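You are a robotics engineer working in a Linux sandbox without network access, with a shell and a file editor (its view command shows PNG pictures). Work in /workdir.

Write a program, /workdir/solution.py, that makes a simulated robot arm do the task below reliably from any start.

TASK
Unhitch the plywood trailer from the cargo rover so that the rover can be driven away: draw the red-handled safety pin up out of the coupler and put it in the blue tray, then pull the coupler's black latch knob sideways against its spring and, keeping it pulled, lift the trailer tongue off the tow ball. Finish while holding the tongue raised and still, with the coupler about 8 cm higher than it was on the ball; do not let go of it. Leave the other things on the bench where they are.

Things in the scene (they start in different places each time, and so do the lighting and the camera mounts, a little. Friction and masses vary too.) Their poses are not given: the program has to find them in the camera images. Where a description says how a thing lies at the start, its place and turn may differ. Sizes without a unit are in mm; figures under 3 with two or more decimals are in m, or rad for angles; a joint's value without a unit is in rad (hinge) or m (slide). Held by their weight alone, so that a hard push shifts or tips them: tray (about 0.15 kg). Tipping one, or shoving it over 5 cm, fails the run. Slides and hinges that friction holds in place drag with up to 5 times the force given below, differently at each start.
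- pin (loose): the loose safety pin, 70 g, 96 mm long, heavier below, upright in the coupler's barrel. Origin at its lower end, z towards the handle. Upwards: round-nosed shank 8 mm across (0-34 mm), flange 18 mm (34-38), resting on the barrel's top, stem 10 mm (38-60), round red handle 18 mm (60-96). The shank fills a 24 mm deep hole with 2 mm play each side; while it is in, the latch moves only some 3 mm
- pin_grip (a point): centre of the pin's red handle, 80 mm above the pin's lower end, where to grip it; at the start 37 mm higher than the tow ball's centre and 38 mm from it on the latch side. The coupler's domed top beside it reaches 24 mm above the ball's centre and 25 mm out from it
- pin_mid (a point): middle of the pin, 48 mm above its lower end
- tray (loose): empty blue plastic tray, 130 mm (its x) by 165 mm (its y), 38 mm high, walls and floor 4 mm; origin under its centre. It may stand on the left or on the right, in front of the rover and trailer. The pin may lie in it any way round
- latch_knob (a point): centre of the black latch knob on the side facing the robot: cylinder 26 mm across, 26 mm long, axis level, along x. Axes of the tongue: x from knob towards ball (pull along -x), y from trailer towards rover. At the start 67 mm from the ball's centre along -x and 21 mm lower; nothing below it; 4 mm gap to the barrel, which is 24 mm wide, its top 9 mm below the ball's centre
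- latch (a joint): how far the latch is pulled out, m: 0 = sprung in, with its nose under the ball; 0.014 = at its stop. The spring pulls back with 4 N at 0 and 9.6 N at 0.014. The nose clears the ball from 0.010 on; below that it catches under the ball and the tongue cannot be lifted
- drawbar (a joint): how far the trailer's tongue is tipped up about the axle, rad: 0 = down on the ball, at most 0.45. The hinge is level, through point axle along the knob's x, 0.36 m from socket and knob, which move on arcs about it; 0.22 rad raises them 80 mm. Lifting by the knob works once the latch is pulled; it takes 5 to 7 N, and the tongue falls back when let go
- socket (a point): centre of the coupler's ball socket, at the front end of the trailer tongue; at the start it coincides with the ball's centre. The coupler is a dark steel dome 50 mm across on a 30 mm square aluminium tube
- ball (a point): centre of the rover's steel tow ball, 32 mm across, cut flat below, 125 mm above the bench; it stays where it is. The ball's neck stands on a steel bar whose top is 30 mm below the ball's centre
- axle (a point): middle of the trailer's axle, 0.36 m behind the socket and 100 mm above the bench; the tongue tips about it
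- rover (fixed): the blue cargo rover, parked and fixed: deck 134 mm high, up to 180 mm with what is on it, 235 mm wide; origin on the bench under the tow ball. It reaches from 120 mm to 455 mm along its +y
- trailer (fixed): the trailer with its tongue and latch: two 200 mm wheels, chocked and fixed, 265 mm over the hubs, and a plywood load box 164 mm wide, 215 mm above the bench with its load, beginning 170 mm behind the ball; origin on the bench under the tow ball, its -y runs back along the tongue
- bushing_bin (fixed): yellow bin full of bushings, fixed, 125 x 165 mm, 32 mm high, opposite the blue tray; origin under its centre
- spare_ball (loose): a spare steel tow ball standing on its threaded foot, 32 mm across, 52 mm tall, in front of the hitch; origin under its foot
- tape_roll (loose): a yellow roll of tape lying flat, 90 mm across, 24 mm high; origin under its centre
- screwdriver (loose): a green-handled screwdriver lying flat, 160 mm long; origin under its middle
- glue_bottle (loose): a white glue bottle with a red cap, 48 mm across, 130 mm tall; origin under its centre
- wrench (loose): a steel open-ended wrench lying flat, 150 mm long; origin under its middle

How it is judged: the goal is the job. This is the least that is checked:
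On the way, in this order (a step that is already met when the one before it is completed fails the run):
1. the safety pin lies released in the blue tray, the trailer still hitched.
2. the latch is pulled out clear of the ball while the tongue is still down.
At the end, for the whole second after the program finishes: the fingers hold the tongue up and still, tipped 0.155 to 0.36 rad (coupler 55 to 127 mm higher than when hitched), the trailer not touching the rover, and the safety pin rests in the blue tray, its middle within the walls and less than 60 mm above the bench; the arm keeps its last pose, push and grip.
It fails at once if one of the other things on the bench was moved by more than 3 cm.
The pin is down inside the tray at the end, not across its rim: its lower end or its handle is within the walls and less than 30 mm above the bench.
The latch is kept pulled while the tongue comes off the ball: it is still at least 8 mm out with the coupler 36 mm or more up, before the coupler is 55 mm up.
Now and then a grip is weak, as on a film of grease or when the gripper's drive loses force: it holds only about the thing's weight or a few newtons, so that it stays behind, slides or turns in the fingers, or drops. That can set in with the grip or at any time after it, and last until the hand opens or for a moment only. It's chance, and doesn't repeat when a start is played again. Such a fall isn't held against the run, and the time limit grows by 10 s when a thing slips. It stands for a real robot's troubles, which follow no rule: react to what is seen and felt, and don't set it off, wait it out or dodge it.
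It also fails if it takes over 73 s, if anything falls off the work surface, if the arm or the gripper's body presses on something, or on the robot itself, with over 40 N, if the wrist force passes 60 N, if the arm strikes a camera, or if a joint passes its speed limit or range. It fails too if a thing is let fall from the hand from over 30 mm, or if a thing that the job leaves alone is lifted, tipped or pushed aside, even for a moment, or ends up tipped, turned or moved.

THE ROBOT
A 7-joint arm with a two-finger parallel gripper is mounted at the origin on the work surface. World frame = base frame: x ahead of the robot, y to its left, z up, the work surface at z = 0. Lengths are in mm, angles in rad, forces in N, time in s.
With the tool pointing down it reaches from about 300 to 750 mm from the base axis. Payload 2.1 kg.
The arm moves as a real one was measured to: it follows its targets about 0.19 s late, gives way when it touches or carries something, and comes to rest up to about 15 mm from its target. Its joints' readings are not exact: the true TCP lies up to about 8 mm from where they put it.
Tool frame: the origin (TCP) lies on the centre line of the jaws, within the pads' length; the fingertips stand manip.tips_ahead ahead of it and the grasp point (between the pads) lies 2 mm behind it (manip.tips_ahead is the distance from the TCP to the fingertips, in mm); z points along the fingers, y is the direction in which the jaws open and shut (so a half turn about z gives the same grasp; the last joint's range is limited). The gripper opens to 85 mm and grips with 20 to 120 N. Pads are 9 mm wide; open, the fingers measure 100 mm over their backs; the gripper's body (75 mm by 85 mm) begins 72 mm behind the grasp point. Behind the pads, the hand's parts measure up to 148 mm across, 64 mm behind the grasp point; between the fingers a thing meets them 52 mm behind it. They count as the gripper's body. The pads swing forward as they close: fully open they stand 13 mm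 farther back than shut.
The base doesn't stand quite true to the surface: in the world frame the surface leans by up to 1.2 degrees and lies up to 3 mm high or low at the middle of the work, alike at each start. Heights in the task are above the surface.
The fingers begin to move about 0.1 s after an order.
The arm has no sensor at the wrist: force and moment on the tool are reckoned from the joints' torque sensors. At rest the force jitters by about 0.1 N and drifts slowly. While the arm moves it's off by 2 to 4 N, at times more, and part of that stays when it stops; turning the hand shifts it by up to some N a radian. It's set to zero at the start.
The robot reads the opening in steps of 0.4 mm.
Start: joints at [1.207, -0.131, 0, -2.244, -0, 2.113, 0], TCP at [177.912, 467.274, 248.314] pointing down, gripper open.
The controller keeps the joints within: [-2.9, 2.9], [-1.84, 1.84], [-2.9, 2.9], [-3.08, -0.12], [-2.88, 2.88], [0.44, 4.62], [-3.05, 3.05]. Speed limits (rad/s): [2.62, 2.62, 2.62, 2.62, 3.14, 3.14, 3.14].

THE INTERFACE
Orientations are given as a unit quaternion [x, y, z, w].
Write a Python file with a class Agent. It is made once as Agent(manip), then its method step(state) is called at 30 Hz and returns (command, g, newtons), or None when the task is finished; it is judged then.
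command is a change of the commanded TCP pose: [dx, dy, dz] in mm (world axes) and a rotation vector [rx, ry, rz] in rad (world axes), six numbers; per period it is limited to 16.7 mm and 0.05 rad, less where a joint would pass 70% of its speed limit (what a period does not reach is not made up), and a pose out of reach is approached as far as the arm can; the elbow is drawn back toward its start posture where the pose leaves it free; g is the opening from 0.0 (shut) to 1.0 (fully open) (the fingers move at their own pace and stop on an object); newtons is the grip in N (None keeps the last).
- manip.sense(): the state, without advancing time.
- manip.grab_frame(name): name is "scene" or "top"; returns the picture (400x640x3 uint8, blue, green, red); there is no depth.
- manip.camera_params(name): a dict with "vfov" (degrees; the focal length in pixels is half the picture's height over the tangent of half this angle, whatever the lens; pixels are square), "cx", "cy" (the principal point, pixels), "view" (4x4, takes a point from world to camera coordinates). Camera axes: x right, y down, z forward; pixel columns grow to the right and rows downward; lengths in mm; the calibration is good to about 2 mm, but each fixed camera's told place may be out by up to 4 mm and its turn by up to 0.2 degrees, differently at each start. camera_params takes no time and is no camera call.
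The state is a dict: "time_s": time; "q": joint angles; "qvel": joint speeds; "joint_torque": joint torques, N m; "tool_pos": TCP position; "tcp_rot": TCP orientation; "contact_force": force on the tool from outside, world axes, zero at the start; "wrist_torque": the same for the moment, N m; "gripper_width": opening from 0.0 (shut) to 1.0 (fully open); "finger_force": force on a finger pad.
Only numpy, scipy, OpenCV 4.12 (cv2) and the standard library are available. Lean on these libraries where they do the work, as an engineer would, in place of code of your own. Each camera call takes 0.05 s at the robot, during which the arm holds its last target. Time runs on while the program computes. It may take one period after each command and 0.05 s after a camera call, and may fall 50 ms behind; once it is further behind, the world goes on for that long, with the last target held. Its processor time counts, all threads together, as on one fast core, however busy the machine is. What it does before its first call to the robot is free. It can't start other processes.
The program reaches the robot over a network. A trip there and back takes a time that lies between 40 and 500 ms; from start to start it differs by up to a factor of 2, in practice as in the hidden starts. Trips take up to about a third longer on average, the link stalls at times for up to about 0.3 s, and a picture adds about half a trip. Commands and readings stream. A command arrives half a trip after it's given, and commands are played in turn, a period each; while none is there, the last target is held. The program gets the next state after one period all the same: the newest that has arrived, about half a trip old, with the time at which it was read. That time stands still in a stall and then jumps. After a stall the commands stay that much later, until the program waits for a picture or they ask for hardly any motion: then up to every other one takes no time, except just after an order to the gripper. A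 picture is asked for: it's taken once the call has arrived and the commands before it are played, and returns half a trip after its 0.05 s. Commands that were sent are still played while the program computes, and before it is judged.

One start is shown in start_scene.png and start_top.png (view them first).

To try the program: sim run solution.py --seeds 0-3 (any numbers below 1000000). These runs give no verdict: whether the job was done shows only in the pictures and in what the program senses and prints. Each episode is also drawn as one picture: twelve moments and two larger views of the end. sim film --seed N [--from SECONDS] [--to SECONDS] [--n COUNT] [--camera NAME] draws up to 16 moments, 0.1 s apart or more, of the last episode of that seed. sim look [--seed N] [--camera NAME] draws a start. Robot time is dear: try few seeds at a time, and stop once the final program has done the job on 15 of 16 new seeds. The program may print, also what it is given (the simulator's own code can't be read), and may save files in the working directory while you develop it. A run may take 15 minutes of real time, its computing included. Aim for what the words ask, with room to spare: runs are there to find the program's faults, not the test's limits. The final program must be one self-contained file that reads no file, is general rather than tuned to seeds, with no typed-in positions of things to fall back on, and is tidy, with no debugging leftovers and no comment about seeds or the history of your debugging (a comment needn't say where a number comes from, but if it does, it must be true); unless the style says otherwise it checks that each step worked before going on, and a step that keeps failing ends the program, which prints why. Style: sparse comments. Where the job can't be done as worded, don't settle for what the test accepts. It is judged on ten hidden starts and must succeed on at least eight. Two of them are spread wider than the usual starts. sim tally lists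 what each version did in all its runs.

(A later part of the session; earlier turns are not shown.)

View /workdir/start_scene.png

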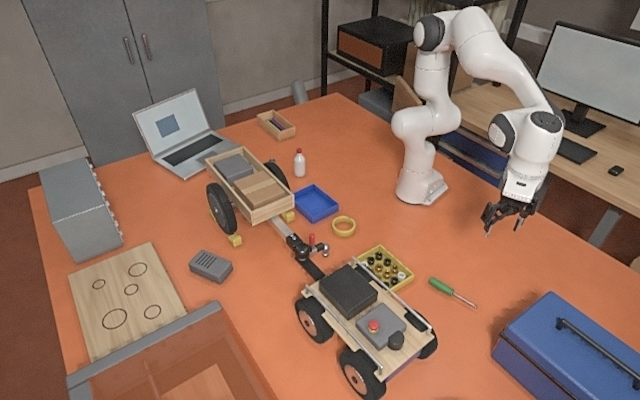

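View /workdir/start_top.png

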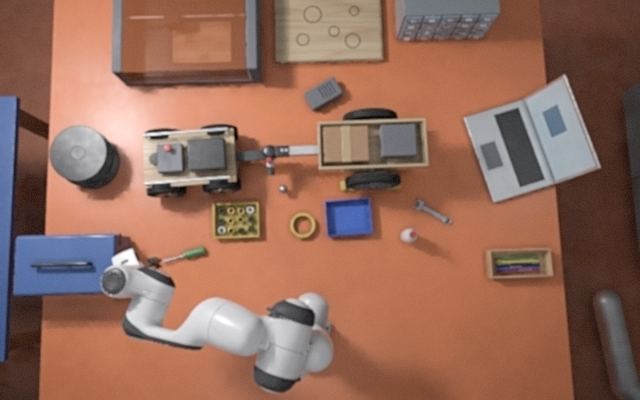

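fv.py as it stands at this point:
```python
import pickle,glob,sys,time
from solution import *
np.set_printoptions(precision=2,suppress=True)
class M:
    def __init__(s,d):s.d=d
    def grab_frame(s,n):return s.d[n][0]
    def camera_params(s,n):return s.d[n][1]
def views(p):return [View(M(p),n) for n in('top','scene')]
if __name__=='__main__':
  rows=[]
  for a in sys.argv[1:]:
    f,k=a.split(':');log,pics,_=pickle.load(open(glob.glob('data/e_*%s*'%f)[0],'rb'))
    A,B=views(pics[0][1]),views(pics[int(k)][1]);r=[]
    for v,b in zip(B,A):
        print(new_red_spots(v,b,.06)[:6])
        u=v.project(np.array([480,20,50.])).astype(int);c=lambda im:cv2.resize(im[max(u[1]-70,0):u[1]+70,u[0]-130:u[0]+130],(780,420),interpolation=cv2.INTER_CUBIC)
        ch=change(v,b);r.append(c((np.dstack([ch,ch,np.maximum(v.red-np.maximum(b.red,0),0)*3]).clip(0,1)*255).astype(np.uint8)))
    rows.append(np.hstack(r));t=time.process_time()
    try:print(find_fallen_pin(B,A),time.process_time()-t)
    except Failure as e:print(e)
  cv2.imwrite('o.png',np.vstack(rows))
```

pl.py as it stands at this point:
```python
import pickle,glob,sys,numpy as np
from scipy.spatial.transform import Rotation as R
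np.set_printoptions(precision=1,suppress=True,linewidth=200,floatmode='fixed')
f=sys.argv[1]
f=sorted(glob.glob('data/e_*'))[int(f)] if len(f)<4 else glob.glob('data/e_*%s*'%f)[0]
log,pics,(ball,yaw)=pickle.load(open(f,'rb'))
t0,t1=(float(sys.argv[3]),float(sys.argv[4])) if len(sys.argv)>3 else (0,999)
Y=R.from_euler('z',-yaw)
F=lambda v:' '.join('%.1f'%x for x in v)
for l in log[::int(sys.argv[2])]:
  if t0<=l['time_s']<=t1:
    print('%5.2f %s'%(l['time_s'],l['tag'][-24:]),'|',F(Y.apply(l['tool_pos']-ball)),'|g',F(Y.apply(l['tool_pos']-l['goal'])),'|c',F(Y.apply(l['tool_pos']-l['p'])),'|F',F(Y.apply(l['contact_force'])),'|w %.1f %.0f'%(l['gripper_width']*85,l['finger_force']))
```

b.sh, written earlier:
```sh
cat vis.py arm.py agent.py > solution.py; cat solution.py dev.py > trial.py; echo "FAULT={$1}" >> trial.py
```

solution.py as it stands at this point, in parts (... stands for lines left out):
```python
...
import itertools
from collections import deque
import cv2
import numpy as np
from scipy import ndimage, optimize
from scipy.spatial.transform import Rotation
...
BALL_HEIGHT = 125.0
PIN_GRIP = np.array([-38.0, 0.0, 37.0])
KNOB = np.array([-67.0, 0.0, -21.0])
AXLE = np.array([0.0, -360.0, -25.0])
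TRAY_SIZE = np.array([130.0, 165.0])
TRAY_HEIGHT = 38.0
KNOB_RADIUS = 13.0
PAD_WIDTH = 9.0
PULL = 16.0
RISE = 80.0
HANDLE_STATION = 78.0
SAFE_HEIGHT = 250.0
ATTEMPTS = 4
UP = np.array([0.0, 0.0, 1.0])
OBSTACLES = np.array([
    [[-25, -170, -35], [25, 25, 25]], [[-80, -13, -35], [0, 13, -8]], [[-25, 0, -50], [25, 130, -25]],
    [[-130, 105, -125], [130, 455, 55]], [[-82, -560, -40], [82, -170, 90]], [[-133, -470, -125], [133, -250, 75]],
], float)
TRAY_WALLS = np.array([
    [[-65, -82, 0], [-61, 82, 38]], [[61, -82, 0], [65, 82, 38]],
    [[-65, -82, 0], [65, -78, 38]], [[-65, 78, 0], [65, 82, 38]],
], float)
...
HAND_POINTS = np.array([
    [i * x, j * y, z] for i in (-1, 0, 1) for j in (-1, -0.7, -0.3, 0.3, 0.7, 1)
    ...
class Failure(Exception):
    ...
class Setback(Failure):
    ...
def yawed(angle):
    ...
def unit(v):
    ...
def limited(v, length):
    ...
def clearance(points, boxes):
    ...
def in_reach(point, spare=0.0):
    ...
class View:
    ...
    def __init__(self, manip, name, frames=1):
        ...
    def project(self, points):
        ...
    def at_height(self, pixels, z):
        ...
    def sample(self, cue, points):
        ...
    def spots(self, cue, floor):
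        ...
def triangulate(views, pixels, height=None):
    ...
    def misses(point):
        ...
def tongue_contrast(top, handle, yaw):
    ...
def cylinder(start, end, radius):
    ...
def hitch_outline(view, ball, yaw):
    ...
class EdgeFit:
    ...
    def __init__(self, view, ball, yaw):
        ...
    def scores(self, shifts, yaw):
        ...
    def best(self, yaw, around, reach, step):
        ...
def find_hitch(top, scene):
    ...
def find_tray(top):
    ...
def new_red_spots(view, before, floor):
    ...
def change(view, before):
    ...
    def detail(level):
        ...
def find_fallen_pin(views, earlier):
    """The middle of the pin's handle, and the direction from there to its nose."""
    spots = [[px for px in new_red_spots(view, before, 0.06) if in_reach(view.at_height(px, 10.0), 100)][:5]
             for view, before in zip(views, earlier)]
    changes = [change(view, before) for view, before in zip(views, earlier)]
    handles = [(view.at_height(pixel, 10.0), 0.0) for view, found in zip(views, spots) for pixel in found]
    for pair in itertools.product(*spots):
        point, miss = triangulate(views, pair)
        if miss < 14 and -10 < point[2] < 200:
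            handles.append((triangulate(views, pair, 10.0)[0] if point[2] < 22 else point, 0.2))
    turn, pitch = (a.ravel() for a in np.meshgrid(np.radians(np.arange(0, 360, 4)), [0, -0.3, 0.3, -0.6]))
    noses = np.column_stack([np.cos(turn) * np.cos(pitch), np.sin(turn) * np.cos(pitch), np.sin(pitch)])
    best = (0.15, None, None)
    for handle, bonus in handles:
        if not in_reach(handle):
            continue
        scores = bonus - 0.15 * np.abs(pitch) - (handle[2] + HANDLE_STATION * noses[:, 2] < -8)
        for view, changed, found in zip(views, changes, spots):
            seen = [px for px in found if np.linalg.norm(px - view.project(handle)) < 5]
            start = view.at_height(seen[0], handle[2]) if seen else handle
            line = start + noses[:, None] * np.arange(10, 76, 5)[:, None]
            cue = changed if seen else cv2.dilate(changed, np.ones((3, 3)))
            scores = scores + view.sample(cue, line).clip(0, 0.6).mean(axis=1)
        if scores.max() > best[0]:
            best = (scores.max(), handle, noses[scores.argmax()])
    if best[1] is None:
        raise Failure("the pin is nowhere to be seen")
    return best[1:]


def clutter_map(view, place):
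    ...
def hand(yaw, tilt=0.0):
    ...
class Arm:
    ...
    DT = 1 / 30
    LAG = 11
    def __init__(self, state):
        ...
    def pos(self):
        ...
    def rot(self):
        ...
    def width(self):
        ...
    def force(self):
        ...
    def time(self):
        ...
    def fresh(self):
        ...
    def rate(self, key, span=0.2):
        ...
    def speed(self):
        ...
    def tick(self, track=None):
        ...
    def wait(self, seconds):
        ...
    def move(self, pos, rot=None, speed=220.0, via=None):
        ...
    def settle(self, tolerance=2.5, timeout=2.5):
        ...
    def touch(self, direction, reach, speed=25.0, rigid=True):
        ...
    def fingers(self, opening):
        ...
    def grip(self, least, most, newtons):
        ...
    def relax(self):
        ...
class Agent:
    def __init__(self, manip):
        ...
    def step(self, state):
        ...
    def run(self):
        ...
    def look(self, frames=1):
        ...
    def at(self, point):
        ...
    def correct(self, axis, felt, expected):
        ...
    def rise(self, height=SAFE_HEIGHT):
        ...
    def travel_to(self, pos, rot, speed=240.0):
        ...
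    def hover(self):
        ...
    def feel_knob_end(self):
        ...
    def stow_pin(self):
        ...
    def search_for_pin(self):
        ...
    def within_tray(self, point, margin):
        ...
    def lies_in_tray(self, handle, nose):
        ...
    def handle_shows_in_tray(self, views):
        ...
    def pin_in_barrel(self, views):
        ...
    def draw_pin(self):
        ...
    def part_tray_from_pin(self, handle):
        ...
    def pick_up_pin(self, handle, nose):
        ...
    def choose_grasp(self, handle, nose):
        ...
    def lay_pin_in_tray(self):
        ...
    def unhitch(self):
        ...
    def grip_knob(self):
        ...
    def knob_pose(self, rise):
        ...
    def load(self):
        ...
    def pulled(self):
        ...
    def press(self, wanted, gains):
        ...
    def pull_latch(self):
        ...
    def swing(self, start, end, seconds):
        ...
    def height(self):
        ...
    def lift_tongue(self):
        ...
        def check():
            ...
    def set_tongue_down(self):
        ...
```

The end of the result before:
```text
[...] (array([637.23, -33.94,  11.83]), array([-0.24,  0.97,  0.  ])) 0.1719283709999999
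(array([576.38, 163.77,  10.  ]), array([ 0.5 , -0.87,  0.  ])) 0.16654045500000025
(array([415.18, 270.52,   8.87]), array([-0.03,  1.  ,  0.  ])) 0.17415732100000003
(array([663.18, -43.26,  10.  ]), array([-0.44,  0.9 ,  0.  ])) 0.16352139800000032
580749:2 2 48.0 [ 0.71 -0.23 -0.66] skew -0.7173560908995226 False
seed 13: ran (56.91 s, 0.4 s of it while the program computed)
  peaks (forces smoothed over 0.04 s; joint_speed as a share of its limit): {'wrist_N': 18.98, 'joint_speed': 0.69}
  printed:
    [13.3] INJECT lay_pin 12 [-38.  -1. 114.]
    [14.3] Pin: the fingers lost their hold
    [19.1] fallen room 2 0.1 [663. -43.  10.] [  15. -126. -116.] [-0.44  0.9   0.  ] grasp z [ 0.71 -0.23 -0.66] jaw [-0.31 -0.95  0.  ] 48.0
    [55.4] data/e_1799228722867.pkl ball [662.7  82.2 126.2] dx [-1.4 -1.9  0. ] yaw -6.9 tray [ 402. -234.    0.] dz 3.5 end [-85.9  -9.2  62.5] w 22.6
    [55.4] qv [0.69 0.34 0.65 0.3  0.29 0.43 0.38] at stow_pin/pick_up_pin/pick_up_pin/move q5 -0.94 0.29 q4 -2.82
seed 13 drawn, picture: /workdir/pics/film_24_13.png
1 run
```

```bash
cd /workdir; python3 - <<'E'
s=open('vis.py').read()
s=s.replace("            cue = changed if seen","            if seen:\n                scores = scores + 3 * view.sample(cv2.blur(view.crimson, (3, 3)), start[None]).clip(0, 0.2)\n            cue = changed if seen").replace("0.15 * np.abs(pitch)","0.3 * np.abs(pitch)")
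open('vis.py','w').write(s)
E
sh b.sh ""; python3 fv.py 584928:2 631930:2 065373:2 343748:2 343748:4 398543:2 444123:2 469687:1 580749:2| grep -v '^\['; python3 pl.py 722867 8 24 41; sim film --seed 13 --from 24 --to 41 --n 16; cat solution.py
```

View /workdir/pics/film_24_13.png

```text
(array([ 457.71, -289.91,    9.73]), array([-0.31,  0.95,  0.  ])) 0.18133617300000004
(array([487.74,  56.12,   9.17]), array([-0.31,  0.95,  0.  ])) 0.16746076799999998
(array([ 462.71, -208.52,    7.99]), array([0.72, 0.69, 0.  ])) 0.17394351799999974
(array([449.11, 178.79,   8.8 ]), array([-0.24,  0.97,  0.  ])) 0.17163496
(array([450.78, 180.09,   8.85]), array([-0.67,  0.74,  0.  ])) 0.18930451300000017
(array([637.23, -33.94,  11.83]), array([-0.24,  0.97,  0.  ])) 0.1757237250000001
(array([576.38, 163.77,  10.  ]), array([ 0.5 , -0.87,  0.  ])) 0.16780212500000014
(array([415.18, 270.52,   8.87]), array([-0.03,  1.  ,  0.  ])) 0.17741763200000005
(array([663.18, -43.26,  10.  ]), array([-0.44,  0.9 ,  0.  ])) 0.16705675399999986
24.02 _up_pin/pick_up_pin/move | -85.5 -56.9 65.2 |g -15.9 29.6 96.2 |c -16.8 29.8 91.8 |F 0.9 4.1 -1.9 |w 58.1 0
24.28 _up_pin/pick_up_pin/move | -90.4 -64.7 3.0 |g -51.9 28.0 61.8 |c -52.8 28.2 57.5 |F 0.5 5.1 -2.4 |w 58.1 0
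24.55 _up_pin/pick_up_pin/move | -90.1 -77.4 -22.1 |g -79.5 20.9 61.7 |c -80.4 21.1 57.4 |F 0.8 4.4 -1.0 |w 58.1 0
24.81 p_pin/pick_up_pin/settle | -67.4 -80.4 -38.1 |g -61.5 18.8 49.9 |c -62.4 19.0 45.6 |F -0.7 4.9 -2.2 |w 58.1 0
25.08 p_pin/pick_up_pin/settle | -33.7 -89.6 -63.8 |g -27.8 9.6 24.2 |c -31.1 11.7 22.0 |F 1.0 4.8 -1.9 |w 58.1 0
25.36 p_pin/pick_up_pin/settle | -17.7 -94.4 -79.1 |g -11.8 4.8 8.9 |c -19.7 10.2 11.0 |F 0.6 4.7 -1.3 |w 58.1 0
25.62 p_pin/pick_up_pin/settle | -16.1 -93.7 -80.6 |g -10.3 5.5 7.4 |c -22.9 13.9 13.6 |F 0.9 4.7 -0.9 |w 58.1 0
25.88 p_pin/pick_up_pin/settle | -13.0 -95.9 -83.0 |g -7.1 3.3 5.0 |c -24.2 14.1 14.5 |F 0.7 5.2 -0.7 |w 58.1 0
26.15 p_pin/pick_up_pin/settle | -8.2 -99.8 -87.6 |g -2.3 -0.5 0.5 |c -21.7 10.8 11.2 |F 0.5 5.4 -1.7 |w 58.1 0
26.42 p_pin/pick_up_pin/settle | -3.4 -102.6 -91.4 |g 2.4 -3.4 -3.3 |c -16.7 6.8 6.5 |F -0.1 5.4 -1.2 |w 58.1 0
26.68 p_pin/pick_up_pin/settle | 0.2 -104.0 -93.6 |g 6.1 -4.8 -5.6 |c -10.5 3.1 1.7 |F -0.1 5.0 -1.5 |w 58.1 0
26.89 p_pin/pick_up_pin/settle | 1.4 -103.5 -94.0 |g 7.3 -4.3 -6.0 |c -6.6 1.7 -1.0 |F -0.4 5.1 -1.4 |w 58.1 0
27.23 up_pin/pick_up_pin/touch | 1.7 -102.4 -93.6 |g 7.6 -3.2 -4.7 |c -3.4 1.5 -1.7 |F 0.2 5.0 -1.3 |w 58.1 0
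27.48 up_pin/pick_up_pin/touch | 1.6 -99.7 -93.5 |g 7.5 -0.4 2.1 |c -1.2 3.6 5.1 |F 0.6 5.1 -1.4 |w 58.1 0
27.73 up_pin/pick_up_pin/touch | 1.0 -96.8 -93.6 |g 6.9 2.4 8.6 |c 0.6 6.9 11.7 |F 0.9 5.0 -0.4 |w 58.1 0
28.02 up_pin/pick_up_pin/touch | -2.3 -95.5 -95.3 |g 3.6 3.7 13.6 |c -1.0 9.2 16.6 |F 1.0 5.1 -0.6 |w 58.1 0
28.29 up_pin/pick_up_pin/touch | -5.0 -96.3 -99.4 |g 0.9 3.0 16.2 |c -3.1 9.6 19.2 |F 0.7 4.7 -0.3 |w 58.1 0
28.54 up_pin/pick_up_pin/touch | -7.5 -97.3 -106.0 |g -1.6 1.9 16.2 |c -5.8 9.3 19.2 |F 0.2 4.8 -0.8 |w 58.1 0
28.82 _up_pin/pick_up_pin/move | -8.9 -98.5 -110.6 |g -3.0 0.7 -0.1 |c -7.9 8.4 6.5 |F -2.6 4.7 4.3 |w 58.1 3
29.07 _up_pin/pick_up_pin/move | -9.0 -98.5 -110.8 |g -3.1 0.7 -4.8 |c -8.1 8.4 -1.7 |F -4.0 4.8 6.9 |w 58.1 4
29.33 pick_up_pin/grip/fingers | -9.1 -98.5 -110.8 |g -3.3 0.7 -5.2 |c -8.2 8.4 -2.2 |F -4.3 4.8 6.6 |w 58.1 4
29.62 pick_up_pin/grip/fingers | -8.8 -98.8 -109.9 |g -2.9 0.5 -4.3 |c -7.8 8.2 -1.3 |F 1.5 4.4 -2.3 |w 58.1 0
29.89 pick_up_pin/grip/fingers | -7.6 -100.9 -107.6 |g -1.7 -1.6 -2.0 |c -6.6 6.1 1.1 |F 0.4 3.9 -1.4 |w 29.8 2
30.15 pick_up_pin/grip/fingers | -7.2 -101.2 -106.9 |g -1.3 -2.0 -1.3 |c -6.2 5.7 1.8 |F 1.1 4.3 -1.7 |w 13.6 39
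30.42 _up_pin/pick_up_pin/move | -7.2 -101.2 -106.9 |g -0.4 -0.6 -14.4 |c -5.3 7.1 -11.3 |F 1.0 4.2 -1.6 |w 13.6 39
30.69 _up_pin/pick_up_pin/move | -7.1 -101.2 -106.4 |g 5.1 -1.1 -23.9 |c 0.1 6.6 -20.8 |F 0.5 4.2 -3.9 |w 13.6 39
30.95 _up_pin/pick_up_pin/move | -4.7 -101.1 -94.8 |g 36.5 -7.8 -38.4 |c 31.6 -0.1 -35.4 |F 1.7 4.5 -3.4 |w 13.6 39
31.23 _up_pin/pick_up_pin/move | -15.7 -98.7 -79.3 |g 56.4 -12.5 -50.5 |c 51.4 -4.8 -47.5 |F 2.3 3.6 -4.0 |w 13.6 39
31.48 in/pick_up_pin/rise/move | -42.4 -88.0 -49.2 |g 37.1 -3.5 -36.1 |c 32.2 4.2 -33.0 |F 0.6 4.9 -2.7 |w 13.6 39
31.76 in/pick_up_pin/rise/move | -72.3 -80.7 -26.1 |g 7.2 3.8 -87.9 |c 2.3 11.5 -84.8 |F 1.3 4.2 -2.8 |w 13.6 39
32.02 in/pick_up_pin/rise/move | -75.7 -86.4 9.1 |g 3.9 -1.9 -113.5 |c -1.1 5.8 -110.5 |F -6.6 3.9 -7.3 |w 13.6 40
32.26 n_in_tray/travel_to/move | -68.0 -85.1 105.4 |g 23.4 10.1 -18.4 |c 18.4 17.8 -15.3 |F 2.6 5.4 -1.0 |w 13.6 40
32.56 n_in_tray/travel_to/move | -78.6 -86.2 135.3 |g 46.9 42.4 11.6 |c 41.9 50.1 14.7 |F 2.2 5.8 -2.7 |w 13.6 40
32.80 n_in_tray/travel_to/move | -100.4 -108.7 126.4 |g 66.1 67.4 2.6 |c 61.2 75.1 5.7 |F 2.4 5.1 -3.0 |w 13.6 40
33.09 n_in_tray/travel_to/move | -140.0 -150.7 120.9 |g 62.0 78.4 -2.9 |c 57.1 86.1 0.2 |F 3.2 6.8 -1.4 |w 13.6 40
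33.36 n_in_tray/travel_to/move | -181.0 -202.2 117.9 |g 44.5 76.8 -5.9 |c 39.6 84.5 -2.8 |F 4.9 5.2 -1.8 |w 13.6 40
33.62 n_in_tray/travel_to/move | -219.1 -253.9 117.1 |g 17.8 62.7 -6.7 |c 12.9 70.5 -3.6 |F 6.1 4.8 -1.8 |w 13.6 40
33.89 n_in_tray/travel_to/move | -242.1 -297.4 123.0 |g -1.8 36.3 -0.7 |c -6.8 44.0 2.4 |F 7.1 4.3 0.4 |w 13.6 40
34.12 ray/lay_pin_in_tray/move | -248.7 -324.5 123.8 |g -8.4 9.4 19.8 |c -13.3 17.1 22.9 |F 7.1 3.8 -0.5 |w 13.6 40
34.41 ray/lay_pin_in_tray/move | -246.7 -334.1 117.8 |g -6.4 -0.1 65.0 |c -11.3 7.6 68.1 |F 6.3 3.3 0.3 |w 13.6 40
34.68 ray/lay_pin_in_tray/move | -247.2 -333.0 89.8 |g -6.9 1.0 86.1 |c -11.9 8.7 89.2 |F 7.3 3.3 0.4 |w 13.6 40
34.95 y/lay_pin_in_tray/settle | -248.4 -331.6 34.6 |g -8.1 2.3 45.9 |c -13.0 10.0 48.9 |F 7.0 3.7 -0.9 |w 13.6 40
35.23 y/lay_pin_in_tray/settle | -249.9 -331.2 -7.7 |g -9.7 2.7 3.6 |c -15.7 10.8 7.4 |F 7.9 2.7 -1.2 |w 13.6 40
35.48 y/lay_pin_in_tray/settle | -250.5 -330.0 -15.5 |g -10.2 3.9 -4.2 |c -20.8 14.1 -2.0 |F 7.6 2.6 -0.1 |w 13.6 40
35.75 y/lay_pin_in_tray/settle | -247.8 -332.3 -13.2 |g -7.5 1.7 -1.9 |c -22.5 13.3 -1.3 |F 7.0 3.7 -0.7 |w 13.6 40
36.02 ay/lay_pin_in_tray/touch | -241.8 -334.8 -10.5 |g -1.5 -0.8 6.1 |c -18.4 10.9 6.4 |F 7.4 2.3 -1.0 |w 13.6 40
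36.29 ay/lay_pin_in_tray/touch | -236.6 -335.1 -10.7 |g 3.7 -1.1 14.4 |c -12.6 10.3 14.8 |F 7.8 3.1 -0.8 |w 13.6 40
36.56 ay/lay_pin_in_tray/touch | -237.0 -334.7 -18.2 |g 3.2 -0.8 15.4 |c -12.9 10.6 15.8 |F 8.4 2.9 -1.3 |w 13.6 40
36.83 ay/lay_pin_in_tray/touch | -238.9 -334.9 -26.9 |g 1.4 -0.9 15.3 |c -14.7 10.4 15.7 |F 7.7 3.2 -0.5 |w 13.6 40
37.08 ay/lay_pin_in_tray/touch | -240.7 -336.0 -34.4 |g -0.5 -2.1 16.3 |c -16.6 9.3 16.7 |F 6.9 2.8 -0.4 |w 13.6 40
37.35 ay/lay_pin_in_tray/touch | -241.0 -336.4 -42.4 |g -0.7 -2.4 16.8 |c -16.9 9.0 17.2 |F 6.6 2.8 -0.5 |w 13.6 40
37.62 ay/lay_pin_in_tray/touch | -241.0 -336.5 -51.0 |g -0.7 -2.6 16.8 |c -16.9 8.8 17.2 |F 7.0 3.3 -0.3 |w 13.6 40
37.88 ay/lay_pin_in_tray/touch | -240.9 -336.6 -59.1 |g -0.7 -2.6 17.2 |c -16.8 8.7 17.6 |F 5.8 3.2 -1.2 |w 13.6 40
38.16 ay/lay_pin_in_tray/touch | -240.8 -336.7 -68.1 |g -0.5 -2.7 16.8 |c -16.7 8.7 17.2 |F 6.9 3.0 -1.4 |w 13.6 40
38.42 ay/lay_pin_in_tray/touch | -240.7 -336.7 -76.5 |g -0.4 -2.8 16.9 |c -16.6 8.6 17.3 |F 7.5 2.5 -1.6 |w 13.6 40
38.68 ay/lay_pin_in_tray/touch | -239.6 -336.9 -83.1 |g 0.7 -3.0 18.9 |c -15.5 8.4 19.2 |F 7.9 3.6 0.8 |w 13.6 40
38.94 ay/lay_pin_in_tray/touch | -238.9 -337.0 -89.9 |g 1.4 -3.1 20.5 |c -14.8 8.3 20.9 |F 7.8 3.7 2.0 |w 13.6 41
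39.23 ay/lay_pin_in_tray/touch | -237.9 -337.1 -97.4 |g 2.4 -3.2 21.6 |c -13.8 8.2 21.9 |F 7.3 2.9 3.0 |w 13.6 42
39.37 /lay_pin_in_tray/fingers | -237.3 -337.1 -101.4 |g 3.0 -3.1 -6.8 |c -13.2 8.3 -6.4 |F 7.4 3.6 2.8 |w 13.6 42
39.76 ay_pin_in_tray/rise/move | -234.4 -338.0 -100.0 |g 5.9 -4.1 -6.0 |c -10.3 7.3 -5.6 |F 6.3 2.5 -0.5 |w 35.8 0
40.02 ay_pin_in_tray/rise/move | -233.1 -338.2 -98.1 |g 7.1 -4.3 -50.6 |c -9.0 7.1 -50.2 |F 6.5 2.7 -1.0 |w 35.8 0
40.27 ay_pin_in_tray/rise/move | -231.7 -336.9 -96.7 |g 8.6 -3.0 -133.0 |c -7.6 8.4 -132.6 |F 7.1 2.8 -1.6 |w 35.8 0
40.53 ay_pin_in_tray/rise/move | -224.3 -342.4 -61.1 |g 16.0 -8.5 -168.6 |c -0.2 2.9 -168.3 |F 7.6 2.5 -2.0 |w 35.8 0
40.83 pin/hover/travel_to/move | -223.6 -345.1 35.5 |g 16.3 -14.2 -88.2 |c 0.1 -2.8 -87.9 |F 7.8 3.2 -1.0 |w 35.8 0
picture: /workdir/pics/part_3_13.png
"""Unhitch the trailer: put the safety pin in the tray, pull the latch and hold the tongue up."""
import itertools
from collections import deque

import cv2
import numpy as np
from scipy import ndimage, optimize
from scipy.spatial.transform import Rotation

# Tongue frame: origin at the ball's centre, x from knob to ball, y towards the rover.
BALL_HEIGHT = 125.0
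PIN_GRIP = np.array([-38.0, 0.0, 37.0])
KNOB = np.array([-67.0, 0.0, -21.0])
AXLE = np.array([0.0, -360.0, -25.0])
TRAY_SIZE = np.array([130.0, 165.0])
TRAY_HEIGHT = 38.0
KNOB_RADIUS = 13.0
PAD_WIDTH = 9.0
PULL = 16.0
RISE = 80.0
HANDLE_STATION = 78.0
SAFE_HEIGHT = 250.0
ATTEMPTS = 4
UP = np.array([0.0, 0.0, 1.0])


# Boxes in the tongue frame (low corner, high corner): tongue, latch, tow bar, rover, load box, wheels.
OBSTACLES = np.array([
    [[-25, -170, -35], [25, 25, 25]], [[-80, -13, -35], [0, 13, -8]], [[-25, 0, -50], [25, 130, -25]],
    [[-130, 105, -125], [130, 455, 55]], [[-82, -560, -40], [82, -170, 90]], [[-133, -470, -125], [133, -250, 75]],
], float)
TRAY_WALLS = np.array([
    [[-65, -82, 0], [-61, 82, 38]], [[61, -82, 0], [65, 82, 38]],
    [[-65, -82, 0], [65, -78, 38]], [[-65, 78, 0], [65, 82, 38]],
], float)
# Points on the half-open hand and the wrist, in the tool frame.
HAND_POINTS = np.array([
    [i * x, j * y, z] for i in (-1, 0, 1) for j in (-1, -0.7, -0.3, 0.3, 0.7, 1)
    for x, y, z in [(5, 28, 12), (8, 30, -15), (18, 55, -40), (20, 70, -66), (38, 43, -75), (38, 43, -105),
                    (38, 43, -140), (60, 60, -175), (60, 60, -230)]
], float)


class Failure(Exception):
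    """The job cannot go on."""


class Setback(Failure):
    """A step went wrong and may be tried again."""


def yawed(angle):
    return Rotation.from_euler("z", angle)


def unit(v):
    return v / np.linalg.norm(v)


def limited(v, length):
    return v * min(1.0, length / (np.linalg.norm(v) + 1e-12))


def clearance(points, boxes):
    return np.maximum(boxes[:, 0] - points[:, None], points[:, None] - boxes[:, 1]).max(axis=-1).min()


def in_reach(point, spare=0.0):
    """Whether a point lies in the working area in front of the robot."""
    return 260 - spare < np.hypot(*point[:2]) < 780 + spare and abs(point[1]) < 1.5 * point[0]


class View:
    """A calibrated picture and the colour cues taken from it."""

    def __init__(self, manip, name, frames=1):
        self.image = np.mean([manip.grab_frame(name) for _ in range(frames)], axis=0, dtype=np.float32)
        params = manip.camera_params(name)
        view = np.asarray(params["view"])
        self.rot, self.shift = view[:3, :3], view[:3, 3]
        self.eye = -self.rot.T @ self.shift
        self.focal = self.image.shape[0] / 2 / np.tan(np.radians(params["vfov"]) / 2)
        self.centre = np.array([params["cx"], params["cy"]])
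        b, g, r = cv2.split(cv2.GaussianBlur(self.image, (0, 0), 0.7))
        self.warm = (r - b) / (r + 20)
        self.blue = (b - r) / (b + 20)
        self.red = (r - g - 2 * np.maximum(g - b, 0) - 0.7 * np.maximum(b - g, 0)) / (r + 20)
        # Near zero for the orange bench, the blue tray and the blur between them.
        self.crimson = 3 * (0.476 * r - g + 0.292 * b) / (r + g + b + 60)

    def project(self, points):
        cam = points @ self.rot.T + self.shift
        return cam[..., :2] / cam[..., 2:] * self.focal + self.centre

    def at_height(self, pixels, z):
        flat = (np.asarray(pixels) - self.centre) / self.focal
        rays = np.concatenate([flat, np.ones_like(flat[..., :1])], axis=-1) @ self.rot
        return self.eye + rays * (z - self.eye[2]) / rays[..., 2:]

    def sample(self, cue, points):
        pixels = self.project(points)
        return ndimage.map_coordinates(cue, [pixels[..., 1], pixels[..., 0]], order=1, mode="nearest")

    def spots(self, cue, floor):
        """Centres of handle-sized patches in a redness cue, strongest first."""
        smooth = cv2.GaussianBlur(np.maximum(cue, 0), (0, 0), 1.5)
        rows, cols = np.nonzero((smooth == cv2.dilate(smooth, np.ones((9, 9)))) & (smooth > floor))
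        spots = []
        for row, col in sorted(zip(rows, cols), key=lambda at: -smooth[at]):
            patch = cv2.getRectSubPix(smooth, (15, 15), (float(col), float(row)))
            labels, _ = ndimage.label(patch > 0.75 * patch[7, 7])
            dy, dx = ndimage.center_of_mass(patch - 0.75 * patch[7, 7], labels, labels[7, 7])
            spots.append(np.array([col + dx - 7, row + dy - 7]))
        return spots


def triangulate(views, pixels, height=None):
    """The point seen at the pixels, and how far it misses the rays in mm."""
    def misses(point):
        out = [(v.project(point) - px) * np.linalg.norm(point - v.eye) / v.focal for v, px in zip(views, pixels)]
        return np.concatenate(out + [[] if height is None else [point[2] - height]])

    fit = optimize.least_squares(misses, views[0].at_height(pixels[0], height or 0.0), method="lm")
    return fit.x, np.linalg.norm(fit.fun)


def tongue_contrast(top, handle, yaw):
    """How much a grey strip stands out from the bench where the tongue and the knob would be."""
    strip = np.array([[2.0, y, 0.0] for y in range(-150, -30, 10)])
    knob = np.array([[x, 0.0, KNOB[2]] for x in (-62.0, -70.0)])
    scores = []
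    for line, flank in ((strip, [28.0, 0, 0]), (knob, [0, 26.0, 0])):
        points = np.stack([line - flank, line, line + flank]) - PIN_GRIP
        left, middle, right = top.sample(top.warm, handle + points @ yawed(yaw).as_matrix().T)
        scores.append(np.mean((left + right) / 2 - middle - np.abs(left - right) / 4))
    return scores[0] + 0.3 * scores[1]


def cylinder(start, end, radius):
    axis = unit(np.subtract(end, start))
    u = unit(np.cross(axis, [0.3, 0.9, 0.1]))
    turn = np.linspace(0, 2 * np.pi, 20, endpoint=False)[:, None]
    ring = radius * (np.cos(turn) * u + np.sin(turn) * np.cross(axis, u))
    return np.vstack([start + ring, end + ring])


def hitch_outline(view, ball, yaw):
    """Points on the visible outlines of the hitch's parts in the tongue frame, with image normals and weights."""
    tube = np.array([[x, y, z] for x in (-15, 15) for y in (-170, 0) for z in (-15, 15)], float)
    dome = np.vstack([cylinder(UP * (25 * np.sin(a) - 1), UP * -9, 25 * np.cos(a)) for a in np.linspace(0, 1.4, 6)])
    handle = cylinder(PIN_GRIP - 20 * UP, PIN_GRIP + 16 * UP, 9)
    knob = cylinder(KNOB - [13, 0, 0], KNOB + [13, 0, 0], 13)
    parts = [(tube, 0.5, lambda p: -150 < p[1] < -75), (dome, 1.0, lambda p: p[0] > -5 and p[1] > -15 and p[2] > -5),
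             (handle, 1.5, lambda p: p[2] > PIN_GRIP[2] - 12), (knob, 1.0, lambda p: p[0] < KNOB[0] + 8)]
    points, normals, weights = [], [], []
    for corners, weight, clear in parts:
        pixels = view.project(ball + yawed(yaw).apply(corners))
        hull = cv2.convexHull(pixels.astype(np.float32), returnPoints=False)[:, 0]
        for i, j in zip(hull, np.roll(hull, 1)):
< truncated lines 234-561 >
...)]))

    def travel_to(self, pos, rot, speed=240.0):
        """Cross the bench in front of the rover and the trailer."""
        middle = (self.arm.goal + pos) / 2
        across = abs((pos - self.arm.goal) @ self.axes[:, 1])
        depth = (middle - self.at([-220, 0, 0])) @ self.axes[:, 0]
        via = middle - self.axes[:, 0] * np.clip(depth, 0, across / 2)
        yield from self.arm.move(pos, rot, speed, via)

    def hover(self):
        yield from self.travel_to(self.at([KNOB[0] - 10, 0, SAFE_HEIGHT - BALL_HEIGHT]), hand(self.yaw))

    def feel_knob_end(self):
        """Find the hitch's place along the latch by touching the knob's end with shut fingers."""
        arm = self.arm
        arm.opening = 0.0
        contact = KNOB + [-KNOB_RADIUS - PAD_WIDTH / 2, 0, self.tips - 6]
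        yield from arm.move(self.at(contact + [-26, 0, 130]), hand(self.yaw), speed=260)
        for aside in (0, -18, 18):
            yield from arm.move(self.at(contact + [-24, aside, 0]), speed=150)
            yield from arm.settle(4.0)
            found = yield from arm.touch(self.axes[:, 0], 42)
            if found is not None:
                break
            yield from arm.move(arm.goal - 42 * self.axes[:, 0])
        else:
            raise Failure("the latch knob is not where it was seen")
        self.correct(0, found, self.at(contact))
        yield from arm.move(self.at(contact + [-18, 0, 0]))
        arm.opening = 60.0
        yield from arm.move(self.at(contact + [-18, 0, 75]))

    def stow_pin(self):
        arm, fallen = self.arm, None
        for _ in range(ATTEMPTS):
            try:
                if not arm.least_width:
                    yield from self.pick_up_pin(*fallen) if fallen else self.draw_pin()
                yield from self.lay_pin_in_tray()
            except Setback as trouble:
                print(f"Pin: {trouble}")
                arm.relax()
                if not arm.least_width:
                    yield from arm.fingers(40.0)
                yield from self.rise()
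                if arm.least_width:
                    continue
            yield from self.hover()
            views = self.look()
            if self.handle_shows_in_tray(views):
                return
            fallen = None
            if not self.pin_in_barrel(views):
                fallen = yield from self.search_for_pin()
                if fallen and self.lies_in_tray(*fallen):
                    yield from self.hover()
                    return
        raise Failure("the pin could not be put in the tray")

    def search_for_pin(self):
        """Look with the arm out of the way; returns the pin's handle and direction, or None if it is in the barrel."""
        yield from self.arm.move(*self.home, speed=280)
        yield from self.arm.wait(0.5)
        views = self.look(frames=2)
        self.tray, self.tray_yaw = find_tray(views[0])
        return None if self.pin_in_barrel(views) else find_fallen_pin(views, self.first_look)

    def within_tray(self, point, margin):
        return np.all(np.abs(yawed(-self.tray_yaw).apply(point - self.tray)[:2]) < TRAY_SIZE / 2 - margin)

    def lies_in_tray(self, handle, nose):
        return handle[2] < 25 and self.within_tray(handle, 3) and self.within_tray(handle + 35 * nose, 3)

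    def handle_shows_in_tray(self, views):
        return any(self.within_tray(view.at_height(pixel, 13.0), 14)
                   for view, before in zip(views, self.first_look) for pixel in new_red_spots(view, before, 0.14))

    def pin_in_barrel(self, views):
        """Whether the scene camera still sees the handle's red where it was at first."""
        ticks = (-4.0, 0.0, 4.0)
        around = self.seen_ball + self.axes @ PIN_GRIP + np.array(list(itertools.product(ticks, ticks, ticks))) * 2
        now, first = (np.sort(view.sample(view.red, around))[-6:].mean() for view in (views[1], self.first_look[1]))
        return now > 0.7 * first

    def draw_pin(self):
        """Grip the upright pin with the hand tilted, which helps to lay it down later."""
        arm = self.arm
        arm.opening = 60.0
        yield from arm.move(self.at(PIN_GRIP + [-6, 0, 50]), hand(self.yaw, 0.38), speed=180)
        yield from arm.move(self.at(PIN_GRIP - 3 * UP), speed=80)
        yield from arm.settle(2.5)
        yield from arm.grip(3.6, 22, 60)
        self.correct(1, arm.pos, self.at(PIN_GRIP))
        self.nose, self.station = arm.rot.inv().apply(-UP), HANDLE_STATION
        arm.goal = arm.pos
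        # The arm drifts outwards as it starts to rise, so the goal leans the other way.
        yield from arm.move(arm.goal + self.axes @ [-8, 0, 78], speed=55)
        yield from arm.wait(0.3)

    def part_tray_from_pin(self, handle):
        """Draw the tray a little way off a pin that has rolled against it, to make room for a finger."""
        arm, turn = self.arm, yawed(self.tray_yaw)
        place = turn.inv().apply(handle - self.tray)[:2]
        gaps = np.abs(place) - TRAY_SIZE / 2
        side = gaps.argmax()
        if self.tray_drawn or handle[2] > 25 or not 0 < gaps[side] < 35:
            return
        away, along = turn.apply(-np.sign(place[side]) * np.eye(3)[side]), turn.apply(np.eye(3)[1 - side])
        wall = self.tray + away * TRAY_SIZE[side] / 2
        path = np.array([wall + away * out + along * aside * TRAY_SIZE[1 - side]
                         for out in (20, 30, 40) for aside in np.linspace(-0.5, 0.5, 15)])
        if self.first_look[0].sample(clutter_map(self.first_look[0], wall), path).mean() > 0.05:
            return
        self.tray_drawn, arm.opening = True, 0.0
        inside = wall - 28 * away + (self.tips + 20) * UP + (self.ball - self.seen_ball)
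        yield from self.travel_to(np.array([*inside[:2], SAFE_HEIGHT]), hand(self.tray_yaw), speed=280)
        yield from arm.move(inside, speed=150)
        yield from arm.settle(4.0)
        yield from arm.move(inside + 44 * away, speed=50)
        yield from arm.settle(4.0)
        self.tray = self.tray + 26 * away
        yield from arm.move(arm.goal - 10 * away + 15 * UP)
        yield from self.rise()

    def pick_up_pin(self, handle, nose):
        arm = self.arm
        if self.choose_grasp(handle, nose)[0] < 5:
            yield from self.part_tray_from_pin(handle)
        room, point, rot, self.station = self.choose_grasp(handle, nose)
        if room < -5:
            raise Failure("the pin has fallen where the hand cannot reach it")
        along = rot.apply(UP)
        pos = point + (self.ball - self.seen_ball) + along * (8 / -along[2] - self.tips)
        arm.opening = 40.0 + 25 * abs(nose @ rot.apply([0, 1, 0]))
        back = pos + 25 * UP - 100 * along
        yield from arm.move(np.array([*back[:2], max(back[2], SAFE_HEIGHT)]), rot, speed=260)
        yield from arm.move(back, speed=180)
        yield from arm.move(pos + 25 * UP, speed=120)
        yield from arm.settle(3.0)
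        yield from arm.touch(-UP, 38, rigid=False)
        yield from arm.move(arm.goal + 5 * UP)
        yield from arm.grip(3.6, 30, 40)
        jaws = rot.apply([0, 1, 0])
        self.nose = rot.inv().apply(unit(nose - jaws * (nose @ jaws)))
        yield from arm.move(arm.pos + 20 * UP, speed=60)
        yield from arm.move(back, speed=120)
        yield from self.rise()

    def choose_grasp(self, handle, nose):
        """The grip on a lying pin with most room for the hand, as (room, point, rotation, distance from the nose)."""
        top = self.first_look[0]
        clutter = clutter_map(top, handle)
        azimuth = np.arctan2(handle[1], handle[0])
        options = []
        for station, skew, tilt in itertools.product((HANDLE_STATION - 2, 48.0, 22.0), (0, -0.4, 0.4, -0.8, 0.8),
                                                     (0, -0.3, 0.3, -0.6, 0.6, -0.85, 0.85)):
            heading = azimuth + (np.arctan2(nose[1], nose[0]) + skew - azimuth + np.pi / 2) % np.pi - np.pi / 2
            rot = hand(heading, tilt)
            point = handle + nose * (HANDLE_STATION - station)
            body = point + rot.apply(HAND_POINTS - 9 * UP)
            swept = np.vstack([body - rot.apply(UP) * back for back in (0, 13, 35, 70, 105)])
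            room = min(clearance((swept - self.seen_ball) @ self.axes, OBSTACLES),
                       clearance(yawed(-self.tray_yaw).apply(swept - self.tray), TRAY_WALLS))
            low = body[body[:, 2] < point[2] + 45] * [1, 1, 0] + 20 * UP
            cost = 15 * abs(tilt) + 40 * skew ** 2 + 0.15 * (HANDLE_STATION - station) + 30 * top.sample(clutter, low).mean()
            options.append((cost - 2 * min(room, 20) - 3 * min(room, 5), room, point, rot, station))
        return min(options, key=lambda option: option[0])[1:]

    def lay_pin_in_tray(self):
        """Lower the pin along the tray's length, as flat as the hand can hold it, until it touches."""
        arm = self.arm
        heading = self.tray_yaw - np.pi / 2
        rot = min((hand(heading, tilt) for tilt in np.linspace(-0.5, 0.3, 9)),
                  key=lambda r: abs(r.apply(self.nose)[2] + 0.1))
        nose = rot.apply(self.nose)
        # Off centre towards the robot, because a wheel may stand right behind the tray.
        middle = self.tray + yawed(self.tray_yaw).apply([-18, 0, 0])
        down = middle + 54 * unit(nose * [1, 1, 0]) + 8 * UP - self.station * nose
        down[2] = max(down[2], 5 + self.tips)
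        yield from self.travel_to(np.array([*down[:2], arm.goal[2]]), rot, speed=170)
        # High enough for a pin that has swung to hang straight down.
        yield from arm.move(np.array([*down[:2], 115.0]), speed=140)
        yield from arm.settle(5.0)
        yield from arm.touch(-UP, arm.pos[2] - down[2] + 14, speed=32, rigid=False)
        arm.goal = arm.goal + 3 * UP
        yield from arm.fingers(36.0)
        yield from self.rise()

    def unhitch(self):
        for _ in range(ATTEMPTS):
            try:
                yield from self.grip_knob()
                yield from self.pull_latch()
                yield from self.lift_tongue()
                return
            except Setback as trouble:
                print(f"Tongue: {trouble}")
                yield from self.set_tongue_down()
        raise Failure("the tongue could not be lifted off the ball")

    def grip_knob(self):
        """Feel for the knob's top, since after a fall the tongue may rest higher, then grip the knob."""
        arm = self.arm
        arm.opening = 0.0
        above = KNOB + [0, 0, KNOB_RADIUS + self.tips]
        gap = 22 if self.knob_down is None else 58
        yield from arm.move(self.at(above + [0, 0, gap]), hand(self.yaw), speed=120)
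        yield from arm.settle(4.5)
        found = yield from arm.touch(-UP, gap + 20)
        if found is None:
            raise Setback("the latch knob is not under the fingers")
        level = found[2] - KNOB_RADIUS - self.tips
        if self.knob_down is None:
            self.knob_down = level
        self.start_rise = max(level - self.knob_down, 0.0)
        yield from arm.move(arm.goal + 8 * UP)
        yield from arm.fingers(55.0)
        yield from arm.move(*self.knob_pose(self.start_rise), speed=70)
        yield from arm.settle(2.5)
        self.rest_force = arm.force
        yield from arm.grip(18, 30, 80)
        self.correct(1, arm.pos, arm.goal)
        arm.goal = self.knob_pose(self.start_rise)[0]
        self.gripped = arm.pos

    def knob_pose(self, rise):
        """The hand's pose on the knob with the tongue tipped up by this rise."""
        tip = Rotation.from_rotvec(self.axes[:, 0] * np.arcsin(rise / -AXLE[1]))
        knob = np.array([*self.at(KNOB)[:2], self.knob_down - 3])
        axle = self.at(AXLE)
        return axle + tip.apply(knob - axle), tip * hand(self.yaw)

    def load(self):
        return (self.arm.force - self.rest_force) @ self.axes

    def pulled(self):
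        return (self.gripped - self.arm.pos) @ self.axes[:, 0]

    def press(self, wanted, gains):
        """Steer the load on the hand towards the wanted one; gains in mm/s per N along the tongue's axes."""
        if self.arm.fresh:
            speed = np.clip(np.multiply(gains, self.load() - wanted), -35, 35)
            self.arm.trim = self.arm.trim + self.axes @ speed * Arm.DT

    def pull_latch(self):
        """Pull the latch to its stop, bearing down lightly so that the tongue stays on the ball."""
        for _ in range(150):
            self.press([PULL, 0, 1.5], [4.0, 1.5, 2.0])
            yield from self.arm.tick()
            if self.pulled() > 22:
                raise Setback("the knob slid in the fingers")
            at_rest = abs(self.arm.rate("tool_pos") @ self.axes[:, 0]) < 3
            if at_rest and self.load()[0] > PULL - 3 and self.pulled() > 12:
                return
        raise Setback(f"the latch came out only {self.pulled():.0f} mm")

    def swing(self, start, end, seconds):
        """Follow the knob's arc, keeping the latch pulled; yields commands until the caller stops."""
        arm = self.arm
        for count in range(round((seconds + 4) / Arm.DT)):
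            u = min(count * Arm.DT / seconds, 1.0)
            arm.goal, arm.goal_rot = self.knob_pose(start + (end - start) * u * u * (3 - 2 * u))
            if arm.fresh:
                behind = arm.goals[-Arm.LAG][0][2] - arm.pos[2]
                arm.trim = arm.trim + UP * 1.5 * Arm.DT * np.clip(behind, -15, 15)
            self.press([PULL, 0, 0], [2.4, 1.5, 0.0])
            yield from arm.tick()

    def height(self):
        return self.arm.pos[2] - self.knob_pose(0.0)[0][2]

    def lift_tongue(self):
        arm, at_stop = self.arm, self.pulled()

        def check():
            if abs(self.pulled() - at_stop) > 8:
                raise Setback("the knob slid in the fingers")
            if self.load()[2] < -22:
                raise Setback("the tongue is caught")

        for command in self.swing(self.start_rise, RISE, 2.3):
            yield command
            check()
            if self.height() > RISE - 4:
                break
        else:
            raise Setback("the tongue did not come up")
        for command in itertools.islice(arm.wait(3.0), 90):
            yield command
            check()
            if np.linalg.norm(arm.rate("tool_pos", 0.4)) < 1.5:
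                break

    def set_tongue_down(self):
        """Lower the tongue if the knob is still held, let go and draw back."""
        arm = self.arm
        try:
            if arm.least_width and self.height() > 8:
                for command in self.swing(self.height(), 0.0, 1.5):
                    yield command
                    if self.height() < 5 or self.load()[2] > 6:
                        break
            if arm.least_width:
                arm.relax()
                yield from arm.wait(0.6)
        except Setback as trouble:
            print(f"Tongue: {trouble}")
        arm.relax()
        yield from arm.fingers(45.0)
        yield from self.rise(self.at(KNOB)[2] + 90)
```

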